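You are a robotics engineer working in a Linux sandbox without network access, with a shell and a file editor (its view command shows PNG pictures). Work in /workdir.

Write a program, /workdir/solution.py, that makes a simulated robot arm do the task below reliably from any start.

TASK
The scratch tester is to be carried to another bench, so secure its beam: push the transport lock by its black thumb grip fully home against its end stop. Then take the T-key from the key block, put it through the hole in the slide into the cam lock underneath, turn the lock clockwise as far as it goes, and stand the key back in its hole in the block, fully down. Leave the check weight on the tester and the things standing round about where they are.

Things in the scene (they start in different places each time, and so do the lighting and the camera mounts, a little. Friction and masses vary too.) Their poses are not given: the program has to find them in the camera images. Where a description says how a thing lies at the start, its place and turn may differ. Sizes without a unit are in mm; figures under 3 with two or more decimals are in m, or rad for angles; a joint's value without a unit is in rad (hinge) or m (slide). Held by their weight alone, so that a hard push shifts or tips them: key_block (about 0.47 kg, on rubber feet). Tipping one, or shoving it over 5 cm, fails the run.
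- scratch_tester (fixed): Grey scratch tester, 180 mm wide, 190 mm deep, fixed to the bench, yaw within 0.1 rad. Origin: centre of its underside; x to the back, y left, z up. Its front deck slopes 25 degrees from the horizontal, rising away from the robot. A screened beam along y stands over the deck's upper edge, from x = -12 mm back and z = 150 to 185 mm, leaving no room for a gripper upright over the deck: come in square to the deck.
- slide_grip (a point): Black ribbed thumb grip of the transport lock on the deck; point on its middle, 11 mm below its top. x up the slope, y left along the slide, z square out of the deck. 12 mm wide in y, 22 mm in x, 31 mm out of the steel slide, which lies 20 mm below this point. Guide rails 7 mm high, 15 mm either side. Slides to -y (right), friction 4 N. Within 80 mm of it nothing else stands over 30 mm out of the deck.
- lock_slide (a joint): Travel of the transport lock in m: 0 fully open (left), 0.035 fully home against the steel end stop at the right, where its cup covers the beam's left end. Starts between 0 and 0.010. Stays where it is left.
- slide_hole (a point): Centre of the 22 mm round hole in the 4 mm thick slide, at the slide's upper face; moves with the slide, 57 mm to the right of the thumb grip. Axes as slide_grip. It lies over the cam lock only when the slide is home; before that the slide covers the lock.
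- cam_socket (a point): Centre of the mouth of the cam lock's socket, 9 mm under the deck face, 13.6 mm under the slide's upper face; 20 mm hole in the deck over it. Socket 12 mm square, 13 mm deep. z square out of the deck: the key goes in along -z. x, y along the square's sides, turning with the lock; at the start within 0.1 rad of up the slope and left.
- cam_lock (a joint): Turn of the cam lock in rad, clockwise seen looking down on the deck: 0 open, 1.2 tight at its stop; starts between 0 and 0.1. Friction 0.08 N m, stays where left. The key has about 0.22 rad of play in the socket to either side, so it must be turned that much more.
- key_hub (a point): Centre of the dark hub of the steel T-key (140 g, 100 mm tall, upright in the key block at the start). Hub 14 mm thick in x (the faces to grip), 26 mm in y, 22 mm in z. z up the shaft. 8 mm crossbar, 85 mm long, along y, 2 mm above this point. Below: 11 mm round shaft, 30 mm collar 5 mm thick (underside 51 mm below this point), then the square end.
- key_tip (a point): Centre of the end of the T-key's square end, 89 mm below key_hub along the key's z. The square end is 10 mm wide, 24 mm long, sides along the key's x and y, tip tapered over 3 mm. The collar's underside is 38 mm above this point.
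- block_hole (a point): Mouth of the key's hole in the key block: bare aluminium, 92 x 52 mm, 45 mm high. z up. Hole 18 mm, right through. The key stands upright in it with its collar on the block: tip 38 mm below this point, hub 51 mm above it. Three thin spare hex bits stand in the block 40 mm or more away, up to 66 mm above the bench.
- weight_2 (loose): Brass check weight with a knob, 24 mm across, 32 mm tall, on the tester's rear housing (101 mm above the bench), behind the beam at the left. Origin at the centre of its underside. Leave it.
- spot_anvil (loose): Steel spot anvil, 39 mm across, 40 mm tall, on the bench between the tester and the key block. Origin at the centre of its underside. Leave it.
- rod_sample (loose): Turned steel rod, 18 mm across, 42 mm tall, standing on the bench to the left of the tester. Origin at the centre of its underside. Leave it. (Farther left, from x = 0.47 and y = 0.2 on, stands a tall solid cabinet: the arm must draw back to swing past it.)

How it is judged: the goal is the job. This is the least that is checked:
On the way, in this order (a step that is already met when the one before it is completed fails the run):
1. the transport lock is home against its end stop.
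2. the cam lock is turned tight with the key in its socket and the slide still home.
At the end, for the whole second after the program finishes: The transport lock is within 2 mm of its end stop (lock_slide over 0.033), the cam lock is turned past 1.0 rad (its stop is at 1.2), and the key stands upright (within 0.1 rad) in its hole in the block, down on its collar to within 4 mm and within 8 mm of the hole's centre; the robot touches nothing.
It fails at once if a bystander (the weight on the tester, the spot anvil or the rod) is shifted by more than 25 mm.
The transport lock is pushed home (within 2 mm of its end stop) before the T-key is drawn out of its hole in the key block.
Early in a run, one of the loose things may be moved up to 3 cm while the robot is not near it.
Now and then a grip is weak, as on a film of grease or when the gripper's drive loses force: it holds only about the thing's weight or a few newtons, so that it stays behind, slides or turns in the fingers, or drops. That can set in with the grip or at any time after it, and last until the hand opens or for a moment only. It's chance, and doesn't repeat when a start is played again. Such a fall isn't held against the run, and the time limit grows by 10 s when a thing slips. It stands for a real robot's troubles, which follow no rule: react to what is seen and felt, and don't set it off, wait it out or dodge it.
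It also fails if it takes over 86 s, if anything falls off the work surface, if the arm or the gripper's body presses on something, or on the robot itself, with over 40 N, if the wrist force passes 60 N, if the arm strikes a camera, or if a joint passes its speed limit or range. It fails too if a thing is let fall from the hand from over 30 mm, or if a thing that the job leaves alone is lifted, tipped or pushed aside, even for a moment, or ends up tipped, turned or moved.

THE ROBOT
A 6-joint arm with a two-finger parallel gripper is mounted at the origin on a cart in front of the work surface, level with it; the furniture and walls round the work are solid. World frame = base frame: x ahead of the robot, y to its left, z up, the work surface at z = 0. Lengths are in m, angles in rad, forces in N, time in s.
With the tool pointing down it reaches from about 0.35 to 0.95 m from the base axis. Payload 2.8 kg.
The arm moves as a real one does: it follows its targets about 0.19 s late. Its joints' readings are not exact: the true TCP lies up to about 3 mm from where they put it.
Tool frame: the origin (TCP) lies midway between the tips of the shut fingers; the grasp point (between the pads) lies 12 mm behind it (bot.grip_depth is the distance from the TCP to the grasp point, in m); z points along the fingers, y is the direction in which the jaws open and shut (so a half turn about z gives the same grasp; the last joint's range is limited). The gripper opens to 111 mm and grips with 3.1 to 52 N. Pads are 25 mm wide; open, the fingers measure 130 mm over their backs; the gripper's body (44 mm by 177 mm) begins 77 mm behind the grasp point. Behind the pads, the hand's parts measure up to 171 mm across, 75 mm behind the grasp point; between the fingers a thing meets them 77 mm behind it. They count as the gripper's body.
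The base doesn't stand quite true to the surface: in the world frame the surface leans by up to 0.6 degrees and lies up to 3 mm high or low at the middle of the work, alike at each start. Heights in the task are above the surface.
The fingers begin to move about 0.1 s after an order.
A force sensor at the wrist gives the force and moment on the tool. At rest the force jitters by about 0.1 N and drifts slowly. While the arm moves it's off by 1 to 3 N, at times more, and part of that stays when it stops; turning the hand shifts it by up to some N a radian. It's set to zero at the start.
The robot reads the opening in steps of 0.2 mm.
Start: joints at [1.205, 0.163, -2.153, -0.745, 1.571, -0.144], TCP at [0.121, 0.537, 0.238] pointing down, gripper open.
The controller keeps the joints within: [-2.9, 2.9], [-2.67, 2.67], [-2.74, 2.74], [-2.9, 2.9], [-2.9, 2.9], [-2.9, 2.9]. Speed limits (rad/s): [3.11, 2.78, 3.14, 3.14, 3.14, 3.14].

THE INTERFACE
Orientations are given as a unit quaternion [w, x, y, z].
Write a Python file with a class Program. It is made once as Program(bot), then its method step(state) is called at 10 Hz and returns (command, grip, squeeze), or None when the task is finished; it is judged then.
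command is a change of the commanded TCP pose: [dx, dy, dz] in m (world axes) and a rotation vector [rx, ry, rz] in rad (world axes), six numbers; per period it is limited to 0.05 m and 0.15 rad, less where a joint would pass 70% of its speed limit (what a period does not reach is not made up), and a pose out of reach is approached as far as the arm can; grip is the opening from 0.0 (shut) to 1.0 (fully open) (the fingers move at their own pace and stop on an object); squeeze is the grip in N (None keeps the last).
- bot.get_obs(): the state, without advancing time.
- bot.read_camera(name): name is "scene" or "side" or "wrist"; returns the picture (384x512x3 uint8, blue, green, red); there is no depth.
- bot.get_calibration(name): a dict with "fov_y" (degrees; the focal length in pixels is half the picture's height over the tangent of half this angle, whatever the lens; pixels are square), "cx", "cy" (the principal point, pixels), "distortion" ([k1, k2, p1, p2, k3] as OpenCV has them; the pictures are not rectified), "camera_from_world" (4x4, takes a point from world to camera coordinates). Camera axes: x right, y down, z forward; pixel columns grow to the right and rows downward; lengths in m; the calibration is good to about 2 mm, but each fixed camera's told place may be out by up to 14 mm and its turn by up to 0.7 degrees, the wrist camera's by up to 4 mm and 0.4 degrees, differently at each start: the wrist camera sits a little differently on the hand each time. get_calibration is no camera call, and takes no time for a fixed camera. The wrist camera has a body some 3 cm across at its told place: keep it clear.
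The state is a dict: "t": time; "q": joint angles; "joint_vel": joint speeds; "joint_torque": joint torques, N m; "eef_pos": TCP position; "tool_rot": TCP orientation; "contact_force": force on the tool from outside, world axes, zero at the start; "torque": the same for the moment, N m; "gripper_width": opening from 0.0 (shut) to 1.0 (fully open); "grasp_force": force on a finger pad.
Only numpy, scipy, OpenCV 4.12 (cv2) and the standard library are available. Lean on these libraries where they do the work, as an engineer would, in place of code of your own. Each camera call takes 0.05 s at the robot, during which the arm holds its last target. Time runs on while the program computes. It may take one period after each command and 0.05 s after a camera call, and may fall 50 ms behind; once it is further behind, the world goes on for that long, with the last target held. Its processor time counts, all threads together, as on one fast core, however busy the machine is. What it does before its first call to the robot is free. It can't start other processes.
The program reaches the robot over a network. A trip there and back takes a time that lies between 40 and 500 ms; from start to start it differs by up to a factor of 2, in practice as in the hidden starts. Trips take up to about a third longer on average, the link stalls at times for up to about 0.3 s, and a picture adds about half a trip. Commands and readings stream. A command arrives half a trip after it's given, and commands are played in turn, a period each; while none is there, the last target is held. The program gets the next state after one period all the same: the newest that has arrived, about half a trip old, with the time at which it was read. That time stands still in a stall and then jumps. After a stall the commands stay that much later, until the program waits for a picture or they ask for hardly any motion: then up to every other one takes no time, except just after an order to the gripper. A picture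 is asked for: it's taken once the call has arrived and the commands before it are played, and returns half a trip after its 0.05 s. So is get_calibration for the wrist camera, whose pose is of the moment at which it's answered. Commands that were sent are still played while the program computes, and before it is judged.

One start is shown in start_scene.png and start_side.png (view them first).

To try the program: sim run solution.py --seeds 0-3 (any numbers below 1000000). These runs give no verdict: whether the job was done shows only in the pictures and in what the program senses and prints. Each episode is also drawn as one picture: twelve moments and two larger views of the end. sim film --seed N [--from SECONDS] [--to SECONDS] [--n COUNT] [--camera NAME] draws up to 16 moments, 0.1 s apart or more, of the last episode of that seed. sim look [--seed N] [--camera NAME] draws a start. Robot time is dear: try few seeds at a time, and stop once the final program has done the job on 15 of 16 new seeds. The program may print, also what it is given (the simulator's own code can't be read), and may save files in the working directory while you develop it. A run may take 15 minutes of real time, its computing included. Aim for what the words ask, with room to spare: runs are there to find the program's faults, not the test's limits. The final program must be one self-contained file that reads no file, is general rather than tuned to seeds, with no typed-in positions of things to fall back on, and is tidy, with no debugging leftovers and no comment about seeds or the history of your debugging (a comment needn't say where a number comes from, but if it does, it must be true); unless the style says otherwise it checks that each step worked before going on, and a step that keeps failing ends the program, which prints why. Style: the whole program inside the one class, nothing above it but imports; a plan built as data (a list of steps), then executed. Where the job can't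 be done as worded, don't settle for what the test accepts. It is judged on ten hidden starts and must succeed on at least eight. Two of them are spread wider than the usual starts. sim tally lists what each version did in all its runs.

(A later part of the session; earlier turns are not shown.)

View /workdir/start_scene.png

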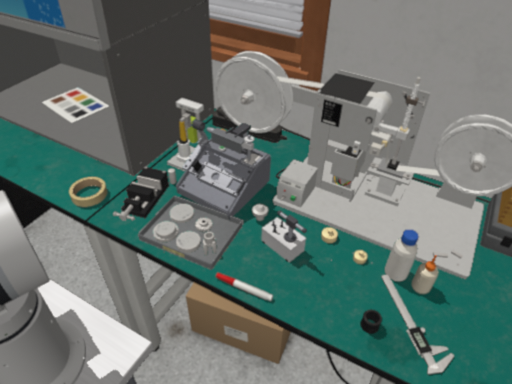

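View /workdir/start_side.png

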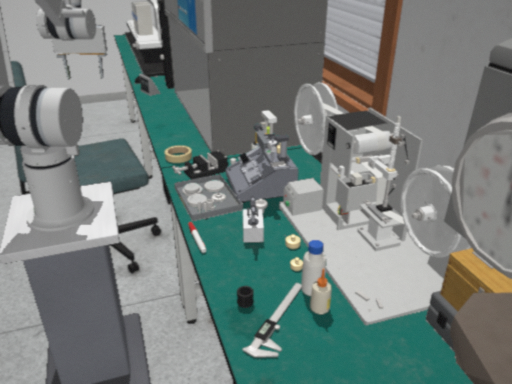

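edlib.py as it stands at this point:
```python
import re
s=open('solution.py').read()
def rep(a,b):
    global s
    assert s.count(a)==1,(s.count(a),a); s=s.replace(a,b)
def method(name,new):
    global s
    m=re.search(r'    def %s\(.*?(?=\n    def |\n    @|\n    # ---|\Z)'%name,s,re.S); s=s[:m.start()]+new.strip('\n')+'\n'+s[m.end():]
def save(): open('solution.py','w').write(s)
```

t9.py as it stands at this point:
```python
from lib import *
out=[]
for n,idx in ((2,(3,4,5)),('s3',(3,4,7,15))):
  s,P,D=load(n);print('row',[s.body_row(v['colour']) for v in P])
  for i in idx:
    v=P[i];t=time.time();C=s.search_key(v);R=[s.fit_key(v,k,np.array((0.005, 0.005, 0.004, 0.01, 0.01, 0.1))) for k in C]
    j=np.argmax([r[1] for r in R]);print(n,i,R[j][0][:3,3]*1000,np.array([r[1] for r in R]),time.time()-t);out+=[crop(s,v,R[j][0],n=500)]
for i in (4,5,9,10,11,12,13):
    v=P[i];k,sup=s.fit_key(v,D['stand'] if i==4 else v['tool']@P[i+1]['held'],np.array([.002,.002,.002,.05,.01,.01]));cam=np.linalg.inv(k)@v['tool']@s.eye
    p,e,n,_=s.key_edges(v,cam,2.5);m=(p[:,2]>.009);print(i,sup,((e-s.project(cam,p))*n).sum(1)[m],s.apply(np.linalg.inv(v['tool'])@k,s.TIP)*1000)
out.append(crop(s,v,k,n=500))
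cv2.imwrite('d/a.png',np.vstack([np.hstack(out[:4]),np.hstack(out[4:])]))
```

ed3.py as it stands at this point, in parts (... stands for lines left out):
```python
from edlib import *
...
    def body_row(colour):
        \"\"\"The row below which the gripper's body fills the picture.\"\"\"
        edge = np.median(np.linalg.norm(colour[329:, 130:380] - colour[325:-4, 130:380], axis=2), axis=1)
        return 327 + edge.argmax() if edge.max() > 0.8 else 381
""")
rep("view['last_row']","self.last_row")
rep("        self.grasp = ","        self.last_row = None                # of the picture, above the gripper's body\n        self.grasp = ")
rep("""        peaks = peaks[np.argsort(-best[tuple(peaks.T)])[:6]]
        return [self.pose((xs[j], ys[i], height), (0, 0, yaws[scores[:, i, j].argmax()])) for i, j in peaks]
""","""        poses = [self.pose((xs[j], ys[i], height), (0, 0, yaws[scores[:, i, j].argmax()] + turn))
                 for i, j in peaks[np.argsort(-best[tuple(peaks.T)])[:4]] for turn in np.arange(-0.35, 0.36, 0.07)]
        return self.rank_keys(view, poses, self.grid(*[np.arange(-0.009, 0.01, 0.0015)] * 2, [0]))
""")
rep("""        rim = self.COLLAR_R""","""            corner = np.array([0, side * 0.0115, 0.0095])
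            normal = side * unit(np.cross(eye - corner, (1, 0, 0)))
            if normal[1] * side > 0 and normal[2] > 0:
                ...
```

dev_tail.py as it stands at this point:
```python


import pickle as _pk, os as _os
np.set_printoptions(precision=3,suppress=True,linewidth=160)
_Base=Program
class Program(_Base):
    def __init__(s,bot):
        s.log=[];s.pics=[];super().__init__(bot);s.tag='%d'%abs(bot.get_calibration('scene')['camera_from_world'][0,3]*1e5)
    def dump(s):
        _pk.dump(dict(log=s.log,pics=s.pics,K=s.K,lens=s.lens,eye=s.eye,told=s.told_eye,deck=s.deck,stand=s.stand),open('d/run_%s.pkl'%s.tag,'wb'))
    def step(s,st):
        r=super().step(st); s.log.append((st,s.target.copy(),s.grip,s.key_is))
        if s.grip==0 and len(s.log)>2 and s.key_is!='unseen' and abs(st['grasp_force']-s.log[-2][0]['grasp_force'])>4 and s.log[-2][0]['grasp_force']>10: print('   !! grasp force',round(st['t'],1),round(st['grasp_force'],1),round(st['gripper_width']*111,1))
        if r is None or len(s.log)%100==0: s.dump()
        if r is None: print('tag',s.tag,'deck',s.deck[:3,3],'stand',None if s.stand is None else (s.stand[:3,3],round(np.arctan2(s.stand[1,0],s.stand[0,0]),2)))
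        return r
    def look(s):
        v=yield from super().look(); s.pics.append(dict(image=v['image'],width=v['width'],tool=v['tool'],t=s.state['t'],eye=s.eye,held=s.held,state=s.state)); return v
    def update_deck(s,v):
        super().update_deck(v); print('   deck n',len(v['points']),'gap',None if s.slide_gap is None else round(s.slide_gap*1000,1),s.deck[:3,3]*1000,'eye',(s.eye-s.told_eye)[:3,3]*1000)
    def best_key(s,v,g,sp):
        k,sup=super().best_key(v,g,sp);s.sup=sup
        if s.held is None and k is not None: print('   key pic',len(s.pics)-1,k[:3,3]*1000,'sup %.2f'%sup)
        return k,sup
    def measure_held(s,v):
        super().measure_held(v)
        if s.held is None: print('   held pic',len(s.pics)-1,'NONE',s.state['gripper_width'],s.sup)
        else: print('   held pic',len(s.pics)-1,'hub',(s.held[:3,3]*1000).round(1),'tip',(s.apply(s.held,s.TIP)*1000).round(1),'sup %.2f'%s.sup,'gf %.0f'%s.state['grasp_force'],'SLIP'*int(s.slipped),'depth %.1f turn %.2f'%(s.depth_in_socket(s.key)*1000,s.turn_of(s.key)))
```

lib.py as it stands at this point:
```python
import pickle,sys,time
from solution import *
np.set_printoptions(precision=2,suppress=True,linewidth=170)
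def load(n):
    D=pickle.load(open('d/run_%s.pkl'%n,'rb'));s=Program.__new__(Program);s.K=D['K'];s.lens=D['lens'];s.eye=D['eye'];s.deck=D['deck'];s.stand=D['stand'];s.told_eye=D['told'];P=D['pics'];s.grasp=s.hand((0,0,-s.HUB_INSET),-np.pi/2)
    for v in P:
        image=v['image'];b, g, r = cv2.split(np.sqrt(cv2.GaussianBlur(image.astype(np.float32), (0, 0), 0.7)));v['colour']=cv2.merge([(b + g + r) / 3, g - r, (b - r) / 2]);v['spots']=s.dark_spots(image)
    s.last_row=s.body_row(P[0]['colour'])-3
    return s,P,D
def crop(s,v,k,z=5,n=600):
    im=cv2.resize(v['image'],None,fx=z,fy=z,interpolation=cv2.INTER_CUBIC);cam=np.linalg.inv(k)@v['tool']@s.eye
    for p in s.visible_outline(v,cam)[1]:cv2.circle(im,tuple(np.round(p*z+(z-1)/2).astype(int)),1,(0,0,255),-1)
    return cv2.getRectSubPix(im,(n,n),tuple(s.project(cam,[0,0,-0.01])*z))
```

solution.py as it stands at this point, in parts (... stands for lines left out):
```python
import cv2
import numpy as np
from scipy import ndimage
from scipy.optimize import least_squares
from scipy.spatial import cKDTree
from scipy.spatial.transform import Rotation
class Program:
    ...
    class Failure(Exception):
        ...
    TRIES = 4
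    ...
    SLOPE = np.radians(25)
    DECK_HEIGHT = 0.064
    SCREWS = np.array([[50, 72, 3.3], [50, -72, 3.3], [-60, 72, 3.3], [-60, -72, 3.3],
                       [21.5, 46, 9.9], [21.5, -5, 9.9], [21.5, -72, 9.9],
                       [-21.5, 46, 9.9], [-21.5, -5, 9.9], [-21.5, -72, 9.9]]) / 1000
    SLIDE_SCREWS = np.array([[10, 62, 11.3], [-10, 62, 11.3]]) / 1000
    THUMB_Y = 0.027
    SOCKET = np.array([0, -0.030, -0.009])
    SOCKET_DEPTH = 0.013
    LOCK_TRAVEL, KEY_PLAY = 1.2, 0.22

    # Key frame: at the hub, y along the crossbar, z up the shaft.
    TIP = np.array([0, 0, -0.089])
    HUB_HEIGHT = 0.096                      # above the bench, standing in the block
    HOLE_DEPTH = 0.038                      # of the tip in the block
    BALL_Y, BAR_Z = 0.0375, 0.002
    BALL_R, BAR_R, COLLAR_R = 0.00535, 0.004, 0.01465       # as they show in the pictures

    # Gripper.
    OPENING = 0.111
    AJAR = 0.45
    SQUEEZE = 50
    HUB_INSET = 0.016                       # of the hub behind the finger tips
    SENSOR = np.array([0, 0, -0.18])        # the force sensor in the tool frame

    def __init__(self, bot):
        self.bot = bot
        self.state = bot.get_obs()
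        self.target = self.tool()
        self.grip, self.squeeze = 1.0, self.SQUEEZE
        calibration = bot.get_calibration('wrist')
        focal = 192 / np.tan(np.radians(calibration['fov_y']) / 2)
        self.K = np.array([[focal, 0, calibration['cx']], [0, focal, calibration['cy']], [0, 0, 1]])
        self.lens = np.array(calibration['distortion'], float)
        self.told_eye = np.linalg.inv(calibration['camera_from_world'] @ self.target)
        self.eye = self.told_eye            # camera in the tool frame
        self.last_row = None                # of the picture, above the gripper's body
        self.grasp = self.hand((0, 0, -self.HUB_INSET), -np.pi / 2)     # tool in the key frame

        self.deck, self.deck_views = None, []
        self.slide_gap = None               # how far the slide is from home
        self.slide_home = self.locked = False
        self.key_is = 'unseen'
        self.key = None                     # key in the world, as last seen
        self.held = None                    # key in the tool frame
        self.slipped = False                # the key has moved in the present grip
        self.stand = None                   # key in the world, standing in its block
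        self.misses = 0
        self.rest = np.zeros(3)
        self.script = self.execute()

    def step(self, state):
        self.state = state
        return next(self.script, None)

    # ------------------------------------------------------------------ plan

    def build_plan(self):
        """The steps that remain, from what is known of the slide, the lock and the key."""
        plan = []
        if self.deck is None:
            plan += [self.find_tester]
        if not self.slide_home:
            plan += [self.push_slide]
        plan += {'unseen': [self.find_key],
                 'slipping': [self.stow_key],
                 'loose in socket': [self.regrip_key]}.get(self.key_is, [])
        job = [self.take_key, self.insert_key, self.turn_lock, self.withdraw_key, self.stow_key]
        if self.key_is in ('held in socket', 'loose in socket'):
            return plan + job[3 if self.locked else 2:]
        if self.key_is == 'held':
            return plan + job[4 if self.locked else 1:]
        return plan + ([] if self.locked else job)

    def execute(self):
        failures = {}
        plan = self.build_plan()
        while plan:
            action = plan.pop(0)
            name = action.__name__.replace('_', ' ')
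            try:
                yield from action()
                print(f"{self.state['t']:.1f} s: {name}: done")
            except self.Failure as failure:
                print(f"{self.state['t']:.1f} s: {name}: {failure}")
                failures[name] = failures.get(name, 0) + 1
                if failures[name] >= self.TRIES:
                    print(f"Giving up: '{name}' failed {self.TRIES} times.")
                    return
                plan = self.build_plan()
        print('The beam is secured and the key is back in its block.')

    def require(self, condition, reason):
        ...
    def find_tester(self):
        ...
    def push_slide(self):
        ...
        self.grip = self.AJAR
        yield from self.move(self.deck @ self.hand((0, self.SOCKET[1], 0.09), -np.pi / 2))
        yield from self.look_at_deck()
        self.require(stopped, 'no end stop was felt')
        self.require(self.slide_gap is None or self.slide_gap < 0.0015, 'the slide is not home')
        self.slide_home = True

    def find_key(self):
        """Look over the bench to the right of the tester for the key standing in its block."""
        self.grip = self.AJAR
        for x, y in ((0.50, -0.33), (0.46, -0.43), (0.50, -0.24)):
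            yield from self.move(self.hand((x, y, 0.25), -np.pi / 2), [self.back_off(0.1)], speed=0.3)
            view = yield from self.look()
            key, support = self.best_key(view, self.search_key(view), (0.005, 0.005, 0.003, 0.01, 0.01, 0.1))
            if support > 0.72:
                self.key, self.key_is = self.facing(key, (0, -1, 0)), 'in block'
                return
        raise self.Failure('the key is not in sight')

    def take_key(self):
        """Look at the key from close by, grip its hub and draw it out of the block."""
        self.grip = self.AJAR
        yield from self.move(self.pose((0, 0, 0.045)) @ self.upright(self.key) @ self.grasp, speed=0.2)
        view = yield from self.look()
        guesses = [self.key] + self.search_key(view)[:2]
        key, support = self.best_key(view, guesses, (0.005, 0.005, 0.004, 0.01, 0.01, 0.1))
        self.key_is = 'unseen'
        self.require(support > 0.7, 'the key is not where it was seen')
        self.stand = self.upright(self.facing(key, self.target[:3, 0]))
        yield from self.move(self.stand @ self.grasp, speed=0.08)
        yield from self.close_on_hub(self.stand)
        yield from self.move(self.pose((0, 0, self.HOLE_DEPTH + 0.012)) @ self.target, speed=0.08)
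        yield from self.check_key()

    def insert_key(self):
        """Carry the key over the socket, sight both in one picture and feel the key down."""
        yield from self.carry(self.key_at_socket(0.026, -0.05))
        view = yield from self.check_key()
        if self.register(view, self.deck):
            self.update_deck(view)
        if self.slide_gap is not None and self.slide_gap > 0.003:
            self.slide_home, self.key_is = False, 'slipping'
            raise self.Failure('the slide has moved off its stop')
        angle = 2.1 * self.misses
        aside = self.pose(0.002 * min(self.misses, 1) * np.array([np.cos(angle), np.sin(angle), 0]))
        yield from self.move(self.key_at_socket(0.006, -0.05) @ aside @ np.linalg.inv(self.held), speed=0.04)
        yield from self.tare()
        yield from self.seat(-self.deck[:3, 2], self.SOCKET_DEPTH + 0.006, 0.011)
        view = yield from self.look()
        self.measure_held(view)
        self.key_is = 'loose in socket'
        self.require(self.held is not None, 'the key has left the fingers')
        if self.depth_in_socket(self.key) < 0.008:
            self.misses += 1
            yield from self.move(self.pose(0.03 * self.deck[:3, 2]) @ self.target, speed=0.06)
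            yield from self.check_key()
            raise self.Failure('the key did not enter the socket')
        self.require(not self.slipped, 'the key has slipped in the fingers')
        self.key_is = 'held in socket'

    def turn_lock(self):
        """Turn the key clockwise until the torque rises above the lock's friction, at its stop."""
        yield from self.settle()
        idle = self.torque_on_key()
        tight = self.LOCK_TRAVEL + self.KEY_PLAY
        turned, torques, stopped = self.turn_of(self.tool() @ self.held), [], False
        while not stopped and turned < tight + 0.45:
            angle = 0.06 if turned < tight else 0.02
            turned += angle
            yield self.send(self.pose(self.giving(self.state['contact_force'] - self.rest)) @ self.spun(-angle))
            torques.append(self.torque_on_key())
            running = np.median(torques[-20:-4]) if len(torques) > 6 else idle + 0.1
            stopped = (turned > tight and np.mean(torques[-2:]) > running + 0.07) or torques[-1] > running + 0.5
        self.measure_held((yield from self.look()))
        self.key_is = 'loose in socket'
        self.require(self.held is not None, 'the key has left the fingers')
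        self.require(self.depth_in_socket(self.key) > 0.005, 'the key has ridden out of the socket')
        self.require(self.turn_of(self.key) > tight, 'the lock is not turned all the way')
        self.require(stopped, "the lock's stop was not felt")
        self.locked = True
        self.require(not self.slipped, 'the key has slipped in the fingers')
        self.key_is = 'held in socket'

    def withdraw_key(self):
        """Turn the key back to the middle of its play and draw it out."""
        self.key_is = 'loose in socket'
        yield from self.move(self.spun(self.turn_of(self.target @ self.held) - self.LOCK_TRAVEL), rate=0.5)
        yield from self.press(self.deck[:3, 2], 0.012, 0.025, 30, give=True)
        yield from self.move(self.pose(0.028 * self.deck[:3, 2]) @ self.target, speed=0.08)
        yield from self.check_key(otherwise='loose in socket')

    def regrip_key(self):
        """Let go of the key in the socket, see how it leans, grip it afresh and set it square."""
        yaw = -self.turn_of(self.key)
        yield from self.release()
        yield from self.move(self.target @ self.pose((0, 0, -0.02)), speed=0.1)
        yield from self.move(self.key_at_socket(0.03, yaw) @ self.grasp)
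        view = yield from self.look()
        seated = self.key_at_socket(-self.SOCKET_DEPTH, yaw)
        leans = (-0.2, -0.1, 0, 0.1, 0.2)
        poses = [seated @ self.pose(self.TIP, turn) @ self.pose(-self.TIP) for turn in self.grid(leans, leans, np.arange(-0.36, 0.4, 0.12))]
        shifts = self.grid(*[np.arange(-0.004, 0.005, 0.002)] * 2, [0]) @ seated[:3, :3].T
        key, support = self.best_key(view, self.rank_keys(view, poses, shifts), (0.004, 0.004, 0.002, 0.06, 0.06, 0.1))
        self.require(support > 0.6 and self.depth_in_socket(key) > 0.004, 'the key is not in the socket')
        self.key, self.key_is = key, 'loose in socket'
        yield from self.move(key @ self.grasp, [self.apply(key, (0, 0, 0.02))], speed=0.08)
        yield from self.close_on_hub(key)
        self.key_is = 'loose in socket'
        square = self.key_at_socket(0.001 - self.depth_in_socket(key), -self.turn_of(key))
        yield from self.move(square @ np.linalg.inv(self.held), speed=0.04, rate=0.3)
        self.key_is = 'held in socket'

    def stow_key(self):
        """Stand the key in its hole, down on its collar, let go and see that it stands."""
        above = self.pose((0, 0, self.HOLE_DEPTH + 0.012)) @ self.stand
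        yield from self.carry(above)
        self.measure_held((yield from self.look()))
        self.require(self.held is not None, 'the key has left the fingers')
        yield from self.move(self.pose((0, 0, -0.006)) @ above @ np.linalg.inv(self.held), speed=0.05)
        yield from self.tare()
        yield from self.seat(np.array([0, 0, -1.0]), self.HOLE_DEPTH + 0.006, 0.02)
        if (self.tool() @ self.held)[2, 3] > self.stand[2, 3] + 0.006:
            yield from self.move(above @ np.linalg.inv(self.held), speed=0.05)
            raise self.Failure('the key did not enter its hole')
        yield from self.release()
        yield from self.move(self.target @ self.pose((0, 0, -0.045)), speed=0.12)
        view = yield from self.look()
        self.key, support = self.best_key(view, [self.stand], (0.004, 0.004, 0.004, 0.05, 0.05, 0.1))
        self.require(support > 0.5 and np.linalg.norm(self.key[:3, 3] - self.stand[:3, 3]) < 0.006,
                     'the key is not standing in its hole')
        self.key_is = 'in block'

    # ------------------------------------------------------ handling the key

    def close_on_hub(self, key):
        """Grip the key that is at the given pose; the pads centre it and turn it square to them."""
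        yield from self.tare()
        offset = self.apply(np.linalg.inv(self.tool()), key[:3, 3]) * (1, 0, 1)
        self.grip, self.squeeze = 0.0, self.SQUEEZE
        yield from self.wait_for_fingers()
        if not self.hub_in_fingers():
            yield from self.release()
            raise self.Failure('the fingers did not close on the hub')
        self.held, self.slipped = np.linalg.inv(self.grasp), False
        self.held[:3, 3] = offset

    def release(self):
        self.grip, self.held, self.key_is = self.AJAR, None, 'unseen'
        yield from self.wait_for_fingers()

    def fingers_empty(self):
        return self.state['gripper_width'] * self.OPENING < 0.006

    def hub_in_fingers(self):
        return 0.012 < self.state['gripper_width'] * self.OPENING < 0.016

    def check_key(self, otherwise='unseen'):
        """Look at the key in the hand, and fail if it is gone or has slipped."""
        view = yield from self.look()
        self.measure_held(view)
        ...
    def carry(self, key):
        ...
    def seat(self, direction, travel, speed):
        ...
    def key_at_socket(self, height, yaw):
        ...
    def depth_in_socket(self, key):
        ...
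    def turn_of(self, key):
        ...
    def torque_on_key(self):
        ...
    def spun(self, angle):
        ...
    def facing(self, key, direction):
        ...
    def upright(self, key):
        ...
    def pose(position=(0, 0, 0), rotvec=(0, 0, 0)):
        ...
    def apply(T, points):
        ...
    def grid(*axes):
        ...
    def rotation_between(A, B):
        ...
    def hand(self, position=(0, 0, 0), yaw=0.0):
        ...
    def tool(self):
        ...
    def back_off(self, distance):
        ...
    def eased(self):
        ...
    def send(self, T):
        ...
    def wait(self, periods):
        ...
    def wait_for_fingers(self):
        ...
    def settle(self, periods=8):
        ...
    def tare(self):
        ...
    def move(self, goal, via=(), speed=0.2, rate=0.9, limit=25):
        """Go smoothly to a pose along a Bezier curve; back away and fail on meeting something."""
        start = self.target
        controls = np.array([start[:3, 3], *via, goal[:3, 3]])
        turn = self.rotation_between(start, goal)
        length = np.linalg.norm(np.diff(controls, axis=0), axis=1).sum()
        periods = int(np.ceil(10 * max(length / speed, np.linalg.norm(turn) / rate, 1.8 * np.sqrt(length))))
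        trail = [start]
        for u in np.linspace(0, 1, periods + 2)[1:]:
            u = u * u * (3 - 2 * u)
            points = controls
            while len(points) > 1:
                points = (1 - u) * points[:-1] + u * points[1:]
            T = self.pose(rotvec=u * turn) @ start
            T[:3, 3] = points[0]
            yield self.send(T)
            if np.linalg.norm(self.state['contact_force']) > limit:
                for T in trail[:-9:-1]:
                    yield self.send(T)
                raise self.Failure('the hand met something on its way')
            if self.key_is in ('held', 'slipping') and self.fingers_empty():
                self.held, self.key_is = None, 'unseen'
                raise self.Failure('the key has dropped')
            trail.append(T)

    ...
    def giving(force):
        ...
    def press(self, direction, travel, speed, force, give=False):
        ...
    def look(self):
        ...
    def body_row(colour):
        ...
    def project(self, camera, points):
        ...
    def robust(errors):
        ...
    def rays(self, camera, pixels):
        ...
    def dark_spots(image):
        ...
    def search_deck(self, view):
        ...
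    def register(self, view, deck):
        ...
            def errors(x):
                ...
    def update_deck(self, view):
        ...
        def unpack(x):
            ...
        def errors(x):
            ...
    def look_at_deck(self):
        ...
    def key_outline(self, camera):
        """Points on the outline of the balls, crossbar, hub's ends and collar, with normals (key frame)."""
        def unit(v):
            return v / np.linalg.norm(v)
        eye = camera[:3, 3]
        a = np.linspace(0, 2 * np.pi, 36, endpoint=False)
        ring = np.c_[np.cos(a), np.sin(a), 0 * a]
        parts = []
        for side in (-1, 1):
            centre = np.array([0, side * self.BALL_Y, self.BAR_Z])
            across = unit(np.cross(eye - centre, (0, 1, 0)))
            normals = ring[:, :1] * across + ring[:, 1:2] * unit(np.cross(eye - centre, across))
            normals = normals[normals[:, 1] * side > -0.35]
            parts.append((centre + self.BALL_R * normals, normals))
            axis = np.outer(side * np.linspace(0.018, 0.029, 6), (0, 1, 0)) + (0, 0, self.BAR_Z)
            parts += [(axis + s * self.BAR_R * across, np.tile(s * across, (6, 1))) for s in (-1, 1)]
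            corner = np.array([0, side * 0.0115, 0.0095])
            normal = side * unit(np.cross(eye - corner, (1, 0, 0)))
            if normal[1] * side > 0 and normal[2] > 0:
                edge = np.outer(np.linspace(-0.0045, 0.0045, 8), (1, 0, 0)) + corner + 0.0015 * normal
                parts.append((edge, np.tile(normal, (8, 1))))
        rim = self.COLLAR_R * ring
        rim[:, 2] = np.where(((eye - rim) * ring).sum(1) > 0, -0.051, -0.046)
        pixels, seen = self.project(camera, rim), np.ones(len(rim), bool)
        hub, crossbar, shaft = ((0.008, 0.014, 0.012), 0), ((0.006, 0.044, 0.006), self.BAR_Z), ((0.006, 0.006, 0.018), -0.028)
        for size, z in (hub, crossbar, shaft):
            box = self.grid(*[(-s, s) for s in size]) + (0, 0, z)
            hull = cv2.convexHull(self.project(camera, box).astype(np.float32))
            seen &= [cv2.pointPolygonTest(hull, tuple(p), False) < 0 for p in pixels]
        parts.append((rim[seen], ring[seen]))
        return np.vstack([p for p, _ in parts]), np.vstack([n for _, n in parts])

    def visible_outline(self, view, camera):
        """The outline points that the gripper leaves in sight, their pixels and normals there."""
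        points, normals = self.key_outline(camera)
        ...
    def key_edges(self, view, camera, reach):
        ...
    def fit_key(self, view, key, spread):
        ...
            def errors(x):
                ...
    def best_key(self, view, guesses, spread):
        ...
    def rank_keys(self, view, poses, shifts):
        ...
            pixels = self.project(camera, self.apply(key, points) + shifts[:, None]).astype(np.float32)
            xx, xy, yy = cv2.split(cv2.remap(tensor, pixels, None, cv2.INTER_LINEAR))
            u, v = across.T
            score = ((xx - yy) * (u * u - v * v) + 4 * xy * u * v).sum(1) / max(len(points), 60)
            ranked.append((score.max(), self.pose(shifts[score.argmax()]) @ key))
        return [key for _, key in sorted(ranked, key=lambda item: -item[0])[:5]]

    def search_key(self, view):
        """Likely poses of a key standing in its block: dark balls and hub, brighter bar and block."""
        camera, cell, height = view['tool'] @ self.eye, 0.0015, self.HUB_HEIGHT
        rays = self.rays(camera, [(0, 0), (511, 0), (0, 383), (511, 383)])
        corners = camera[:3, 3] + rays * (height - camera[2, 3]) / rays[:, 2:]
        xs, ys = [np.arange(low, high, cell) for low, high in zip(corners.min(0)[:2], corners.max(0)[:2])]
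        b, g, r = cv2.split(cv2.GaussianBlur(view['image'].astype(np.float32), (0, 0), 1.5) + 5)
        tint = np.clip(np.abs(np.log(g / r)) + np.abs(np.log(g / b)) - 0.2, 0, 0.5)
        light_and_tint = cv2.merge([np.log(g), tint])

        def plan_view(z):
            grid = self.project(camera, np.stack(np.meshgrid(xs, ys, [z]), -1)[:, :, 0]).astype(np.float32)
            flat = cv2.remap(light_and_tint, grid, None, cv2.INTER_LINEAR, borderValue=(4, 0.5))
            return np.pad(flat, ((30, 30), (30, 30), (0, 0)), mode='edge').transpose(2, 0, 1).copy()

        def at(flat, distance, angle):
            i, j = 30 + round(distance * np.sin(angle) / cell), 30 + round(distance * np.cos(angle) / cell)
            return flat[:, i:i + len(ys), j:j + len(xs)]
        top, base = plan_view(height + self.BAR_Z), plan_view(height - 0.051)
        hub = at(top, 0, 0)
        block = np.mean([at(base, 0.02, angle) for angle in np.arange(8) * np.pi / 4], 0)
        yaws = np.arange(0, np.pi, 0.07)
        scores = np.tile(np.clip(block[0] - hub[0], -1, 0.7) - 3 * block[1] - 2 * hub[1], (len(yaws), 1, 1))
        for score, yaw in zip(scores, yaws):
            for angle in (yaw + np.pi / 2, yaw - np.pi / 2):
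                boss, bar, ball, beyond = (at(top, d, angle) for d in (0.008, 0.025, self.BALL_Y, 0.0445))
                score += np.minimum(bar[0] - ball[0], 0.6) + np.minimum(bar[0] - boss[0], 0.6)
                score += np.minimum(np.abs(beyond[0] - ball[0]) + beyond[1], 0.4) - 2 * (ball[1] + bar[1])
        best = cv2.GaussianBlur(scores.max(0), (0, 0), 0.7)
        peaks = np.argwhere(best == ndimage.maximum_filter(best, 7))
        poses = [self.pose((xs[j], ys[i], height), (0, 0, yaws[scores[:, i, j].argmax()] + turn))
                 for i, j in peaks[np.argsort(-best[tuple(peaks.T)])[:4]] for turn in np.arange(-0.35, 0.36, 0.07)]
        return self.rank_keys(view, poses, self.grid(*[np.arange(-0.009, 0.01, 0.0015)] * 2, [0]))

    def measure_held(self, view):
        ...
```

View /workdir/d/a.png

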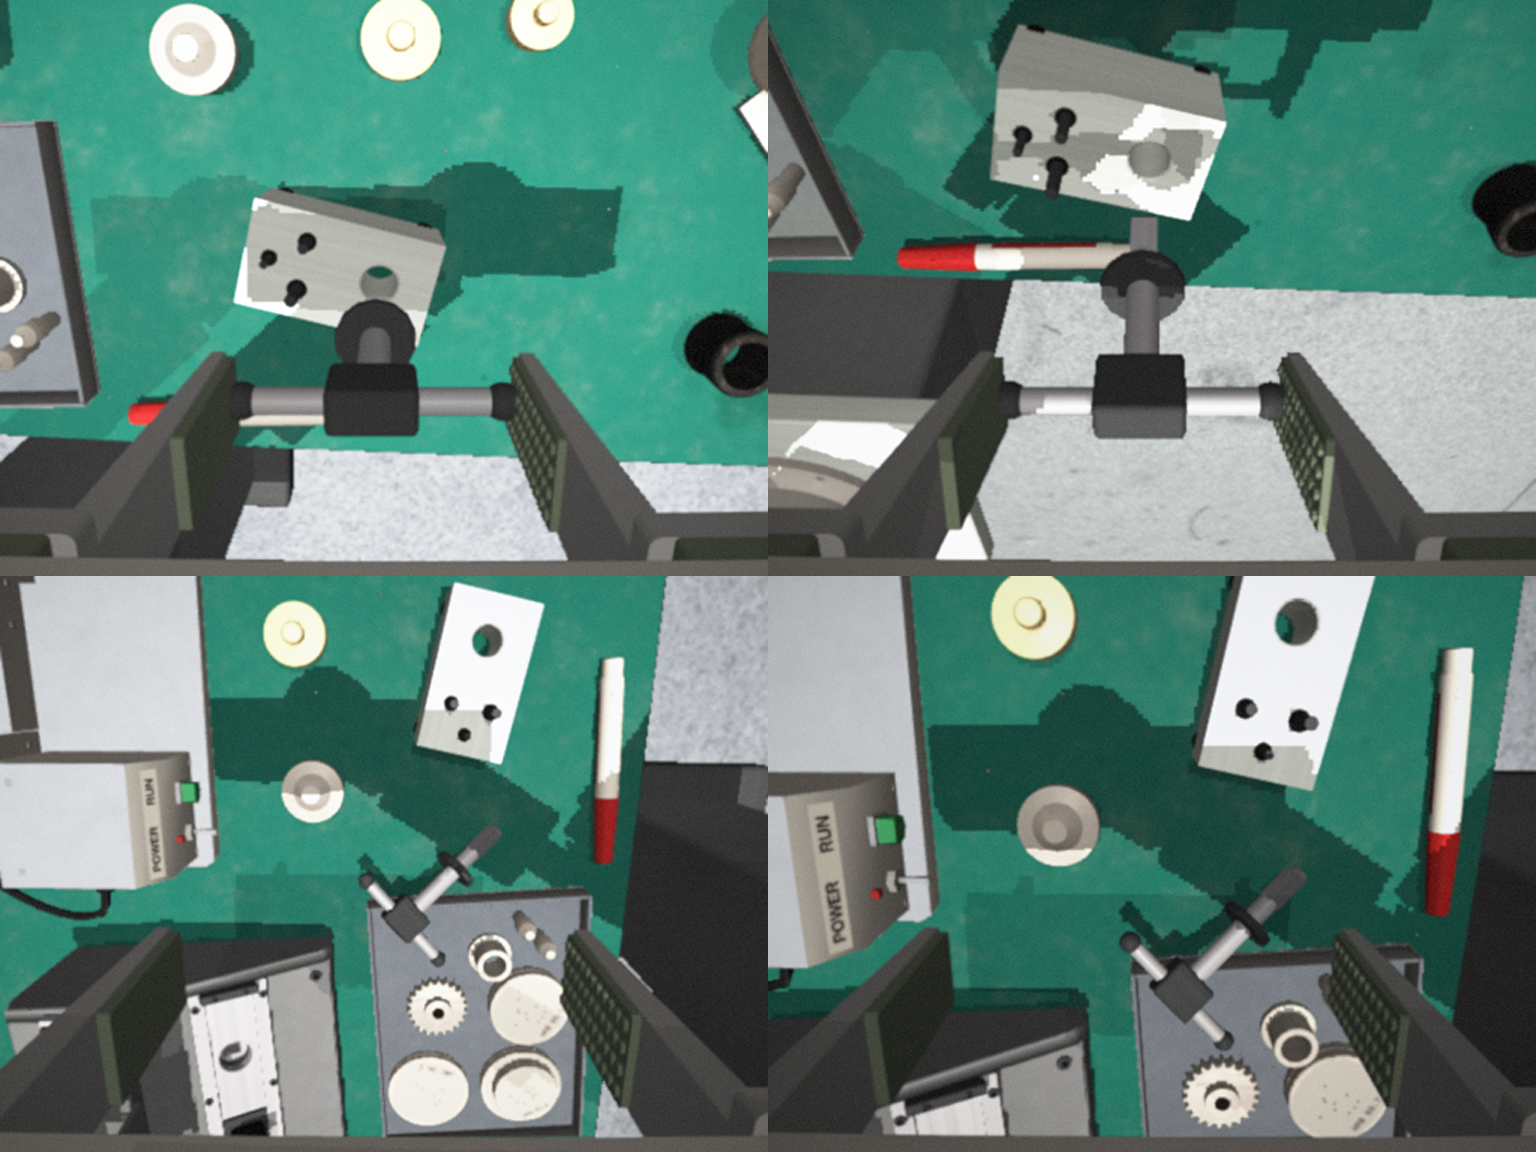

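```bash
cd /workdir; cat > ed4.py <<'E'
from edlib import *
import edlib
rep("""    SQUEEZE = 50
    HUB_INSET = 0.016                       # of the hub behind the finger tips
""","""    SQUEEZE = 50
    PIVOT_SQUEEZE = 3.5                     # lets a key held by its balls swing upright
    HUB_INSET, BALL_INSET = 0.016, 0.005    # of the gripped part behind the finger tips
""")
rep("""        self.grasp = self.hand((0, 0, -self.HUB_INSET), -np.pi / 2)     # tool in the key frame
""","""        self.hub_grasp = self.hand((0, 0, -self.HUB_INSET), -np.pi / 2)         # tool in the key frame
        self.ball_grasp = self.hand((0, 0, self.BAR_Z - self.BALL_INSET))
        self.grasp = self.hub_grasp
""")
rep("        self.slipped = False                # the key has moved in the present grip\n","        self.insecure = False               # the grip is weak, or the key has moved in it\n")
rep("        self.misses = 0\n","        self.lock_angle = 0.05\n        self.misses = 0                     # failed tries at entering a hole, in a row\n")
method('build_plan','''
    def build_plan(self):
        """The steps that remain, from what is known of the slide, the lock and the key."""
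        take = [self.take_key]
        turn = [self.turn_lock]
        put_back = [self.withdraw_key, self.stow_key]
        job = [] if self.locked else take + [self.insert_key] + turn + put_back
        from_socket = put_back if self.locked else turn + put_back
        key_steps = {'unseen': [self.find_key] + job,
                     'in block': job,
                     'fallen': [self.pick_up_key, self.stow_key] + job,
                     'held': [self.stow_key] if self.locked else job[1:],
                     'badly held': [self.stow_key] + job,
                     'held in socket': from_socket,
                     'loose in socket': [self.regrip_key] + from_socket}[self.key_is]
        slide_steps = [self.find_tester] * (self.deck is None) + [self.push_slide] * (not self.slide_home)
        if self.key_is == 'badly held':
            return key_steps[:1] + slide_steps + key_steps[1:]
        return slide_steps + key_steps
''')
method('find_key','''
    def find_key(self):
        """Look over the bench to the right of the tester for the key, in its block or fallen."""
        self.grip = 1.0
        spots = [(0.50, -0.33), (0.50, -0.20), (0.46, -0.43)]
        if self.stand is not None:
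            spots = [(min(self.target[0, 3], 0.50), self.target[1, 3] - 0.03)] + spots + [(0.48, -0.05)]
        for x, y in spots:
            yield from self.move(self.hand((x, y, 0.25), -np.pi / 2), [self.back_off(0.1)], speed=0.3)
            view = yield from self.look()
            key, support = self.sight_standing_key(view)
            if support > 0.72:
                self.key, self.key_is = key, 'in block'
                return
            if self.stand is not None:
                key, support = self.sight_fallen_key(view, (0.012, 0.04, 0.075))
                if support > 0.66:
                    self.key, self.key_is = key, 'fallen'
                    raise self.Failure('the key has fallen over')
        raise self.Failure('the key is not in sight')
''')
method('take_key','''
    def take_key(self):
        """Look at the key from close by, grip its hub and draw it out of the block."""
        self.grip, self.key_is = self.AJAR, 'unseen'
        key = self.upright(self.facing(self.key, (0, -1, 0)))
        yield from self.move(self.pose((0, 0, 0.045)) @ key @ self.hub_grasp)
        self.key, support = self.sight_standing_key((yield from self.look()), [key])
        self.require(support > 0.7, 'the key is not where it was seen')
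        self.stand = self.upright(self.facing(self.key, self.target[:3, 0]))
        yield from self.move(self.stand @ self.hub_grasp, speed=0.08)
        self.key_is = 'in block'
        yield from self.close_on_hub(self.stand)
        self.key_is = 'held'
        yield from self.move(self.pose((0, 0, self.HOLE_DEPTH + 0.012)) @ self.target, speed=0.08)
        yield from self.check_key()
        if self.insecure:
            self.key_is = 'badly held'
            raise self.Failure('the key is slipping in the fingers')
''')
method('insert_key','''
    def insert_key(self):
        """Carry the key over the socket, sight both in one picture and feel the key down."""
        yield from self.carry(self.key_at_socket(0.026, -self.lock_angle))
        view = yield from self.check_key()
        if self.register(view, self.deck):
            self.update_deck(view)
        self.key_is = 'badly held'
        self.slide_home = self.slide_gap is None or self.slide_gap < 0.003
        self.require(self.slide_home, 'the slide has moved off its stop')
        self.require(self.held[2, 2] < -np.cos(0.25), 'the key has swung round in the fingers')
        self.key_is = 'held'
        over = self.key_at_socket(0.006, -self.lock_angle) @ self.aside(0.002)
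        yield from self.move(over @ np.linalg.inv(self.held), speed=0.04, rate=0.3)
        yield from self.tare()
        yield from self.seat(-self.deck[:3, 2], self.SOCKET_DEPTH + 0.006, 0.011)
        yield from self.check_seated(0.008)
        self.misses = 0
        self.require_secure()
''')
rep("""        self.measure_held((yield from self.look()))
        self.key_is = 'loose in socket'
        self.require(self.held is not None, 'the key has left the fingers')
        self.require(self.depth_in_socket(self.key) > 0.005, 'the key has ridden out of the socket')
        self.require(self.turn_of(self.key) > tight, 'the lock is not turned all the way')
        self.require(stopped, "the lock's stop was not felt")
        self.locked = True
        self.require(not self.slipped, 'the key has slipped in the fingers')
        self.key_is = 'held in socket'
""","""        self.lock_angle = np.clip(turned - self.KEY_PLAY, self.lock_angle, self.LOCK_TRAVEL)
        yield from self.check_seated(0.005)
        self.locked = stopped and self.turn_of(self.key) > tight
        self.require_secure()
        if not self.locked:
            yield from self.move(self.spun(self.turn_of(self.key) - self.LOCK_TRAVEL + 0.2), rate=0.5)
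            raise self.Failure("the lock's stop was not reached")
""")
method('withdraw_key','''
    def withdraw_key(self):
        """Turn the key back to the middle of its play and draw it out."""
        yield from self.move(self.spun(self.turn_of(self.target @ self.held) - self.LOCK_TRAVEL), rate=0.5)
        yield from self.press(self.deck[:3, 2], 0.012, 0.025, 30, give=True)
        yield from self.move(self.pose(0.028 * self.deck[:3, 2]) @ self.target, speed=0.08)
        yield from self.check_key()
        if self.depth_in_socket(self.key) > -0.015:
            yield from self.move(self.pose(0.025 * self.deck[:3, 2]) @ self.target, speed=0.08)
        self.key_is = 'held'
''')
method('regrip_key','''
    def regrip_key(self):
        """Let go of the key in the socket, see how it leans, grip it afresh and set it square."""
        yaw = -self.turn_of(self.key)
        yield from self.release()
        self.key_is = 'unseen'
        yield from self.move(self.key_at_socket(0.03, yaw) @ self.hub_grasp, [self.back_off(0.02)], speed=0.1)
        view = yield from self.look()
        seated = self.key_at_socket(-self.SOCKET_DEPTH, yaw)
        leans = (-0.2, -0.1, 0, 0.1, 0.2)
        poses = [seated @ self.pose(self.TIP, turn) @ self.pose(-self.TIP)
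                 for turn in self.grid(leans, leans, np.arange(-0.48, 0.5, 0.12))]
        shifts = self.grid(*[np.arange(-0.004, 0.005, 0.002)] * 2, [0]) @ seated[:3, :3].T
        key, support = self.best_key(view, self.rank_keys(view, poses, shifts), (0.004, 0.004, 0.002, 0.06, 0.06, 0.1))
        self.require(support > 0.6 and self.depth_in_socket(key) > 0.004, 'the key is not in the socket')
        self.key, self.key_is = key, 'loose in socket'
        yield from self.move(key @ self.hub_grasp, [self.apply(key, (0, 0, 0.02))], speed=0.08, rate=0.4)
        yield from self.close_on_hub(key)
        square = self.key_at_socket(0.001 - self.depth_in_socket(key), -self.turn_of(key))
        yield from self.move(square @ np.linalg.inv(self.held), speed=0.03, rate=0.25, limit=35)
        yield from self.check_seated(0.005)

    def pick_up_key(self):
        """Pinch the fallen key by its balls, lightly, and lift it so that it swings upright."""
        self.grip, self.key_is = 0.95, 'unseen'
        yield from self.move(self.pinch(self.key) @ self.pose((0, 0, -0.07)))
        key, support = self.sight_fallen_key((yield from self.look()), [self.key[2, 3]], [self.key])
        self.require(support > 0.66, 'the fallen key is not where it was seen')
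        pinch = self.pinch(key)
        yield from self.move(pinch @ self.pose((0, 0, -0.035)), speed=0.08)
        yield from self.tare()
        if not (yield from self.press(pinch[:3, 2], 0.024, 0.02, 4)):
            yield from self.press(pinch[:3, 2], 0.012, 0.008, 4)
        if np.linalg.norm(self.state['contact_force'] - self.rest) > 3:
            yield self.send(self.eased() @ self.pose((0, 0, -0.001)))
        self.grip, self.squeeze = 0.0, self.PIVOT_SQUEEZE
        yield from self.wait_for_fingers()
        if self.state['gripper_width'] * self.OPENING < 0.07:
            yield from self.release()
            yield from self.move(self.target @ self.pose((0, 0, -0.06)), speed=0.08)
            raise self.Failure('the fingers did not close on the balls')
        self.grasp, self.held, self.key_is = self.ball_grasp, np.linalg.inv(self.ball_grasp), 'badly held'
        x, y, z = self.back_off(0.1)
        yield from self.move(self.hand((x, y, max(z, 0.16)), np.arctan2(pinch[1, 0], pinch[0, 0])), [(x, y, z)], speed=0.08)
        yield from self.settle()
        self.squeeze = 15
        yield from self.check_key()
''')
method('stow_key','''
    def stow_key(self):
        """Stand the key in its hole, down on its collar, let go and see that it stands."""
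        stand = self.facing(self.stand, -(self.target @ self.held)[:3, 1]) if self.grasp is self.ball_grasp else self.stand
        above = self.pose((0, 0, self.HOLE_DEPTH + 0.014)) @ stand @ self.aside(0.004)
        yield from self.carry(above)
        yield from self.check_key()
        yield from self.move(self.pose((0, 0, -0.008)) @ above @ np.linalg.inv(self.held), speed=0.05, rate=0.4)
        yield from self.tare()
        yield from self.seat(np.array([0, 0, -1.0]), self.HOLE_DEPTH + 0.006, 0.02)
        yield from self.check_key()
        if self.key[2, 3] > stand[2, 3] + 0.012:
            self.misses += 1
            yield from self.move(above @ np.linalg.inv(self.held), speed=0.05, rate=0.4)
            raise self.Failure('the key did not enter its hole')
        self.misses, self.key_is = 0, 'unseen'
        yield from self.release()
        yield from self.move(self.target @ self.pose((0, 0, -0.045)), speed=0.12)
        self.key, support = self.sight_standing_key((yield from self.look()), [stand])
        offset = self.key[:3, 3] - stand[:3, 3]
        self.require(support > 0.6 and np.hypot(*offset[:2]) < 0.008 and offset[2] < 0.003, 'the key is not down in its hole')
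        self.key_is = 'in block'
''')
method('close_on_hub','''
    def close_on_hub(self, key):
        """Grip the key that is at the given pose; the pads centre it and turn it square to them."""
        yield from self.tare()
        offset = self.apply(np.linalg.inv(self.tool()), key[:3, 3]) * (1, 0, 1)
        self.grip, self.squeeze = 0.0, self.SQUEEZE
        yield from self.wait_for_fingers()
        if not self.hub_in_fingers() or self.grip_is_weak():
            yield from self.release()
            raise self.Failure('the fingers have no firm hold of the hub')
        self.grasp, self.held = self.hub_grasp, np.linalg.inv(self.hub_grasp)
        self.held[:3, 3] = offset
''')
method('release','''
    def release(self):
        self.grip = self.AJAR if self.state['gripper_width'] < 0.35 else 1.0
        self.held, self.squeeze = None, self.SQUEEZE
        yield from self.wait_for_fingers()

    def grip_is_weak(self):
        return self.state['grasp_force'] < 0.85 * self.squeeze
''')
method('check_key','''
    def lose_key(self):
        """Note that the key has left the fingers, and where to look for it first."""
        tip = self.apply(self.tool() @ self.held, self.TIP)
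        at_socket = np.linalg.norm(tip - self.apply(self.deck, self.SOCKET)) < 0.04
        self.held, self.key_is = None, 'loose in socket' if at_socket else 'unseen'
        raise self.Failure('the key has left the fingers')

    def check_key(self):
        """Look at how the key lies in the hand; fail if it is gone."""
        view = yield from self.look()
        key, support = (None, 0) if self.fingers_empty() else self.sight_held_key(view)
        if support < 0.5:
            if self.fingers_empty():
                self.lose_key()
            key = view['tool'] @ self.held
        self.key, self.held = key, np.linalg.inv(view['tool']) @ key
        slip = self.grasp @ self.held
        self.insecure = (support < 0.5 or self.grip_is_weak() or np.linalg.norm(slip[:3, 3]) > 0.007
                         or np.linalg.norm(self.rotation_between(np.eye(4), slip)) > 0.12)
        return view

    def check_seated(self, depth):
        """See that the key is at least `depth` into the socket; if not, lift it clear and fail."""
        yield from self.check_key()
        if self.depth_in_socket(self.key) < depth:
            self.misses, self.key_is = self.misses + 1, 'held'
            yield from self.move(self.pose(0.028 * self.deck[:3, 2]) @ self.target, speed=0.06)
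            raise self.Failure('the key is not down in the socket')
        self.key_is = 'held in socket'

    def require_secure(self):
        if self.insecure:
            self.key_is = 'loose in socket'
            raise self.Failure('the key is slipping in the fingers')

    def aside(self, radius):
        """A sideways shift of the aim, in a new direction after each miss."""
        angle = 2.1 * self.misses
        return self.pose(radius * min(self.misses, 1) * np.array([np.cos(angle), np.sin(angle), 0]))

    def pinch(self, key):
        """The tool at the balls of a fallen key, coming in square to the bench or to the deck."""
        x, y, _ = self.apply(np.linalg.inv(self.deck), key[:3, 3])
        up = self.deck[:3, 2] if x > -0.07 and abs(y) < 0.09 else np.array([0, 0, 1.0])
        jaws = key[:3, 1] * np.sign(key[:3, 1] @ (-1, -1, 0))
        down = jaws * (up @ jaws) - up
        down /= np.linalg.norm(down)
        T = self.pose(self.apply(key, (0, 0, self.BAR_Z)) + self.BALL_INSET * down)
        T[:3, :3] = np.c_[np.cross(jaws, down), jaws, down]
        return T
''')
rep("""            if self.key_is in ('held', 'slipping') and self.fingers_empty():
                self.held, self.key_is = None, 'unseen'
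                raise self.Failure('the key has dropped')
""","""            if self.held is not None and self.fingers_empty():
                self.lose_key()
""")
rep('''    def search_key(self, view):
        """Likely poses of a key standing in its block: dark balls and hub, brighter bar and block."""
        camera, cell, height = view['tool'] @ self.eye, 0.0015, self.HUB_HEIGHT
''','''    def search_key(self, view, height, in_block):
        """Likely poses of a level crossbar at about `height`: dark balls and hub, a brighter bar."""
        camera, cell = view['tool'] @ self.eye, 0.0015
''')
rep("""        top, base = plan_view(height + self.BAR_Z), plan_view(height - 0.051)
        hub = at(top, 0, 0)
        block = np.mean([at(base, 0.02, angle) for angle in np.arange(8) * np.pi / 4], 0)
        yaws = np.arange(0, np.pi, 0.07)
        scores = np.tile(np.clip(block[0] - hub[0], -1, 0.7) - 3 * block[1] - 2 * hub[1], (len(yaws), 1, 1))
""","""        top, yaws = plan_view(height + self.BAR_Z), np.arange(0, np.pi, 0.07)
        hub = at(top, 0, 0)
        scores = np.tile(-2 * hub[1], (len(yaws), 1, 1))
        if in_block:
            base = plan_view(height - 0.051)
            block = np.mean([at(base, 0.02, angle) for angle in np.arange(8) * np.pi / 4], 0)
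            scores += np.clip(block[0] - hub[0], -1, 0.7) - 3 * block[1]
""")
rep("""        poses = [self.pose((xs[j], ys[i], height), (0, 0, yaws[scores[:, i, j].argmax()] + turn))
                 for i, j in peaks[np.argsort(-best[tuple(peaks.T)])[:4]] for turn in np.arange(-0.35, 0.36, 0.07)]
        return self.rank_keys(view, poses, self.grid(*[np.arange(-0.009, 0.01, 0.0015)] * 2, [0]))
""","""        return [self.pose((xs[j], ys[i], height), (0, 0, yaws[scores[:, i, j].argmax()]))
                for i, j in peaks[np.argsort(-best[tuple(peaks.T)])[:4 if in_block else 8]]]
""")
method('measure_held','''
    def sight_standing_key(self, view, guesses=()):
        """The pose and support of the key standing in its block."""
        spread = (0.005, 0.005, 0.004, 0.01, 0.01, 0.1)
        fit = self.best_key(view, guesses, spread)
        if fit[1] > 0.85:
            return fit
        poses = [key @ self.pose(rotvec=(0, 0, turn))
                 for key in self.search_key(view, self.HUB_HEIGHT, True) for turn in np.arange(-0.35, 0.36, 0.07)]
        shifts = self.grid(*[np.arange(-0.009, 0.01, 0.0015)] * 2, [0])
        return self.best_key(view, [*guesses, *self.rank_keys(view, poses, shifts)], spread)

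    def sight_fallen_key(self, view, heights, guesses=()):
        """The pose and support of the key lying on its side, its hub near one of the heights."""
        spread = (0.008, 0.005, 0.005, 0.15, 0.2, 0.15)
        fit = self.best_key(view, guesses, spread)
        shifts = self.grid(*[np.arange(-0.006, 0.007, 0.002)] * 2, [0])
        for height in heights:
            if fit[1] > 0.8:
                break
            poses = [key @ self.pose(rotvec=(0, 0, turn)) @ self.pose(rotvec=(0, roll, 0))
                     for key in self.search_key(view, height, False) for turn in (-0.14, 0, 0.14) for roll in (-1.6, -1.1, 1.1, 1.6)]
            fit = max(fit, self.best_key(view, self.rank_keys(view, poses, shifts), spread), key=lambda fit: fit[1])
        return fit

    def sight_held_key(self, view):
        """The pose and support of the key in the fingers, as it lay or wherever it has slipped to."""
        axes = [0, 1, 2, 3, 4, 5] if self.grasp is self.hub_grasp else [1, 0, 2, 4, 3, 5]
        expected = view['tool'] @ self.held
        fit = self.best_key(view, [expected], np.array([0.001, 0.001, 0.001, 0.015, 0.01, 0.01])[axes])
        if fit[1] > 0.78:
            return fit
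        square = np.linalg.inv(self.grasp)
        hub = square[:3, 3]
        twists = np.arange(-0.5, 0.6, 0.1) if 0.016 < view['width'] < 0.03 else [0]
        poses = [view['tool'] @ self.pose(hub, turn) @ self.pose(-hub) @ square
                 for turn in self.grid([0], np.arange(-0.7, 0.71, 0.07), twists)]
        shifts = self.grid(np.arange(-0.01, 0.011, 0.002), [0], np.arange(-0.027, 0.03, 0.003)) @ view['tool'][:3, :3].T
        guesses = [expected, *self.rank_keys(view, poses, shifts)]
        slipped = self.best_key(view, guesses, np.array([0.001, 0.004, 0.004, 0.1, 0.02, 0.03])[axes])
        return slipped if slipped[1] > fit[1] + 0.05 else fit
''')
rep("""        parts.append((rim[seen], ring[seen]))
""","""        parts.append((rim[seen], ring[seen]))
        if np.hypot(*eye[:2]) > 1.5 * abs(eye[2]):      # from the side the shaft shows too
            across = unit(np.cross(eye, (0, 0, 1)))
            axis = np.outer(np.linspace(-0.016, -0.036, 8), (0, 0, 1))
            parts += [(axis + s * self.SHAFT_R * across, np.tile(s * across, (8, 1))) for s in (-1, 1)]
""")
rep("    BALL_R, BAR_R, COLLAR_R = 0.00535, 0.004, 0.01465       # as they show in the pictures","    BALL_R, BAR_R, SHAFT_R, COLLAR_R = 0.00535, 0.004, 0.0055, 0.01465      # as they show in pictures")
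save()
E
python3 ed4.py
python3 - <<'E'
import re
s=open('/workdir/dev_tail.py').read()
i=s.index('    def best_key');s=s[:i]+'''    def sight_standing_key(s,v,*a):
        k,sup=super().sight_standing_key(v,*a);print('   standing pic',len(s.pics)-1,None if k is None else (k[:3,3]*1000).round(1),'sup %.2f'%sup);return k,sup
    def sight_fallen_key(s,v,*a):
        k,sup=super().sight_fallen_key(v,*a);print('   fallen pic',len(s.pics)-1,None if k is None else ((k[:3,3]*1000).round(1),k[:3,1],k[:3,2]),'sup %.2f'%sup);return k,sup
    def sight_held_key(s,v):
        k,sup=super().sight_held_key(v);h=np.linalg.inv(v['tool'])@k
        print('   held pic',len(s.pics)-1,'hub',(h[:3,3]*1000).round(1),'tip',(s.apply(h,s.TIP)*1000).round(1),'sup %.2f'%sup,'gf %.0f'%s.state['grasp_force'],'depth %.1f turn %.2f'%(s.depth_in_socket(k)*1000,s.turn_of(k)));return k,sup
'''
open('/workdir/dev_tail.py','w').write(s)
E
sed -i "s/s.grasp=s.hand/s.grasp=s.hub_grasp=s.hand/" lib.py
cat > t9.py <<'E'
from lib import *
out=[]
s,P,D=load(42486)
for i in (11,12):
    v=P[i];t=time.time();print('standing',s.sight_standing_key(v)[1]);k,sup=s.sight_fallen_key(v,(.012,.04,.075));print(k[:3,3]*1000,k[:3,1],k[:3,2],sup,time.time()-t);out+=[crop(s,v,k,n=800)]
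cv2.imwrite('d/a.png',np.hstack(out))
for i in (0,1,2,3,4):
    t=time.time();k,sup=s.sight_fallen_key(P[i],(.012,.04,.075));print(i,k[:3,3]*1000,k[:3,2],sup,time.time()-t)
E
python3 t9.py
```

View /workdir/d/a.png

```text
standing 0.4020618556701031
[ 481.77 -148.59   29.7 ] [-0.65  0.76 -0.02] [0.71 0.62 0.34] 0.8943089430894309 0.45704054832458496
standing 0.48333333333333334
[ 481.55 -149.31   32.77] [-0.65  0.76 -0.02] [0.71 0.62 0.33] 0.8620689655172413 0.6064400672912598
0 [444.25  74.29  89.01] [-0.42 -0.68  0.6 ] 0.6 0.8514516353607178
1 [532.56  26.69  68.09] [-0.41  0.8   0.44] 0.5185185185185185 0.6349008083343506
2 [649.33 113.94  10.66] [0.9  0.13 0.42] 0.6067415730337079 0.6983957290649414
3 [ 417.33 -305.27   47.85] [ 0.88 -0.22  0.42] 0.7037037037037037 0.7129895687103271
4 [ 435.27 -309.39   73.07] [0.84 0.02 0.54] 0.5365853658536586 0.678147554397583
```

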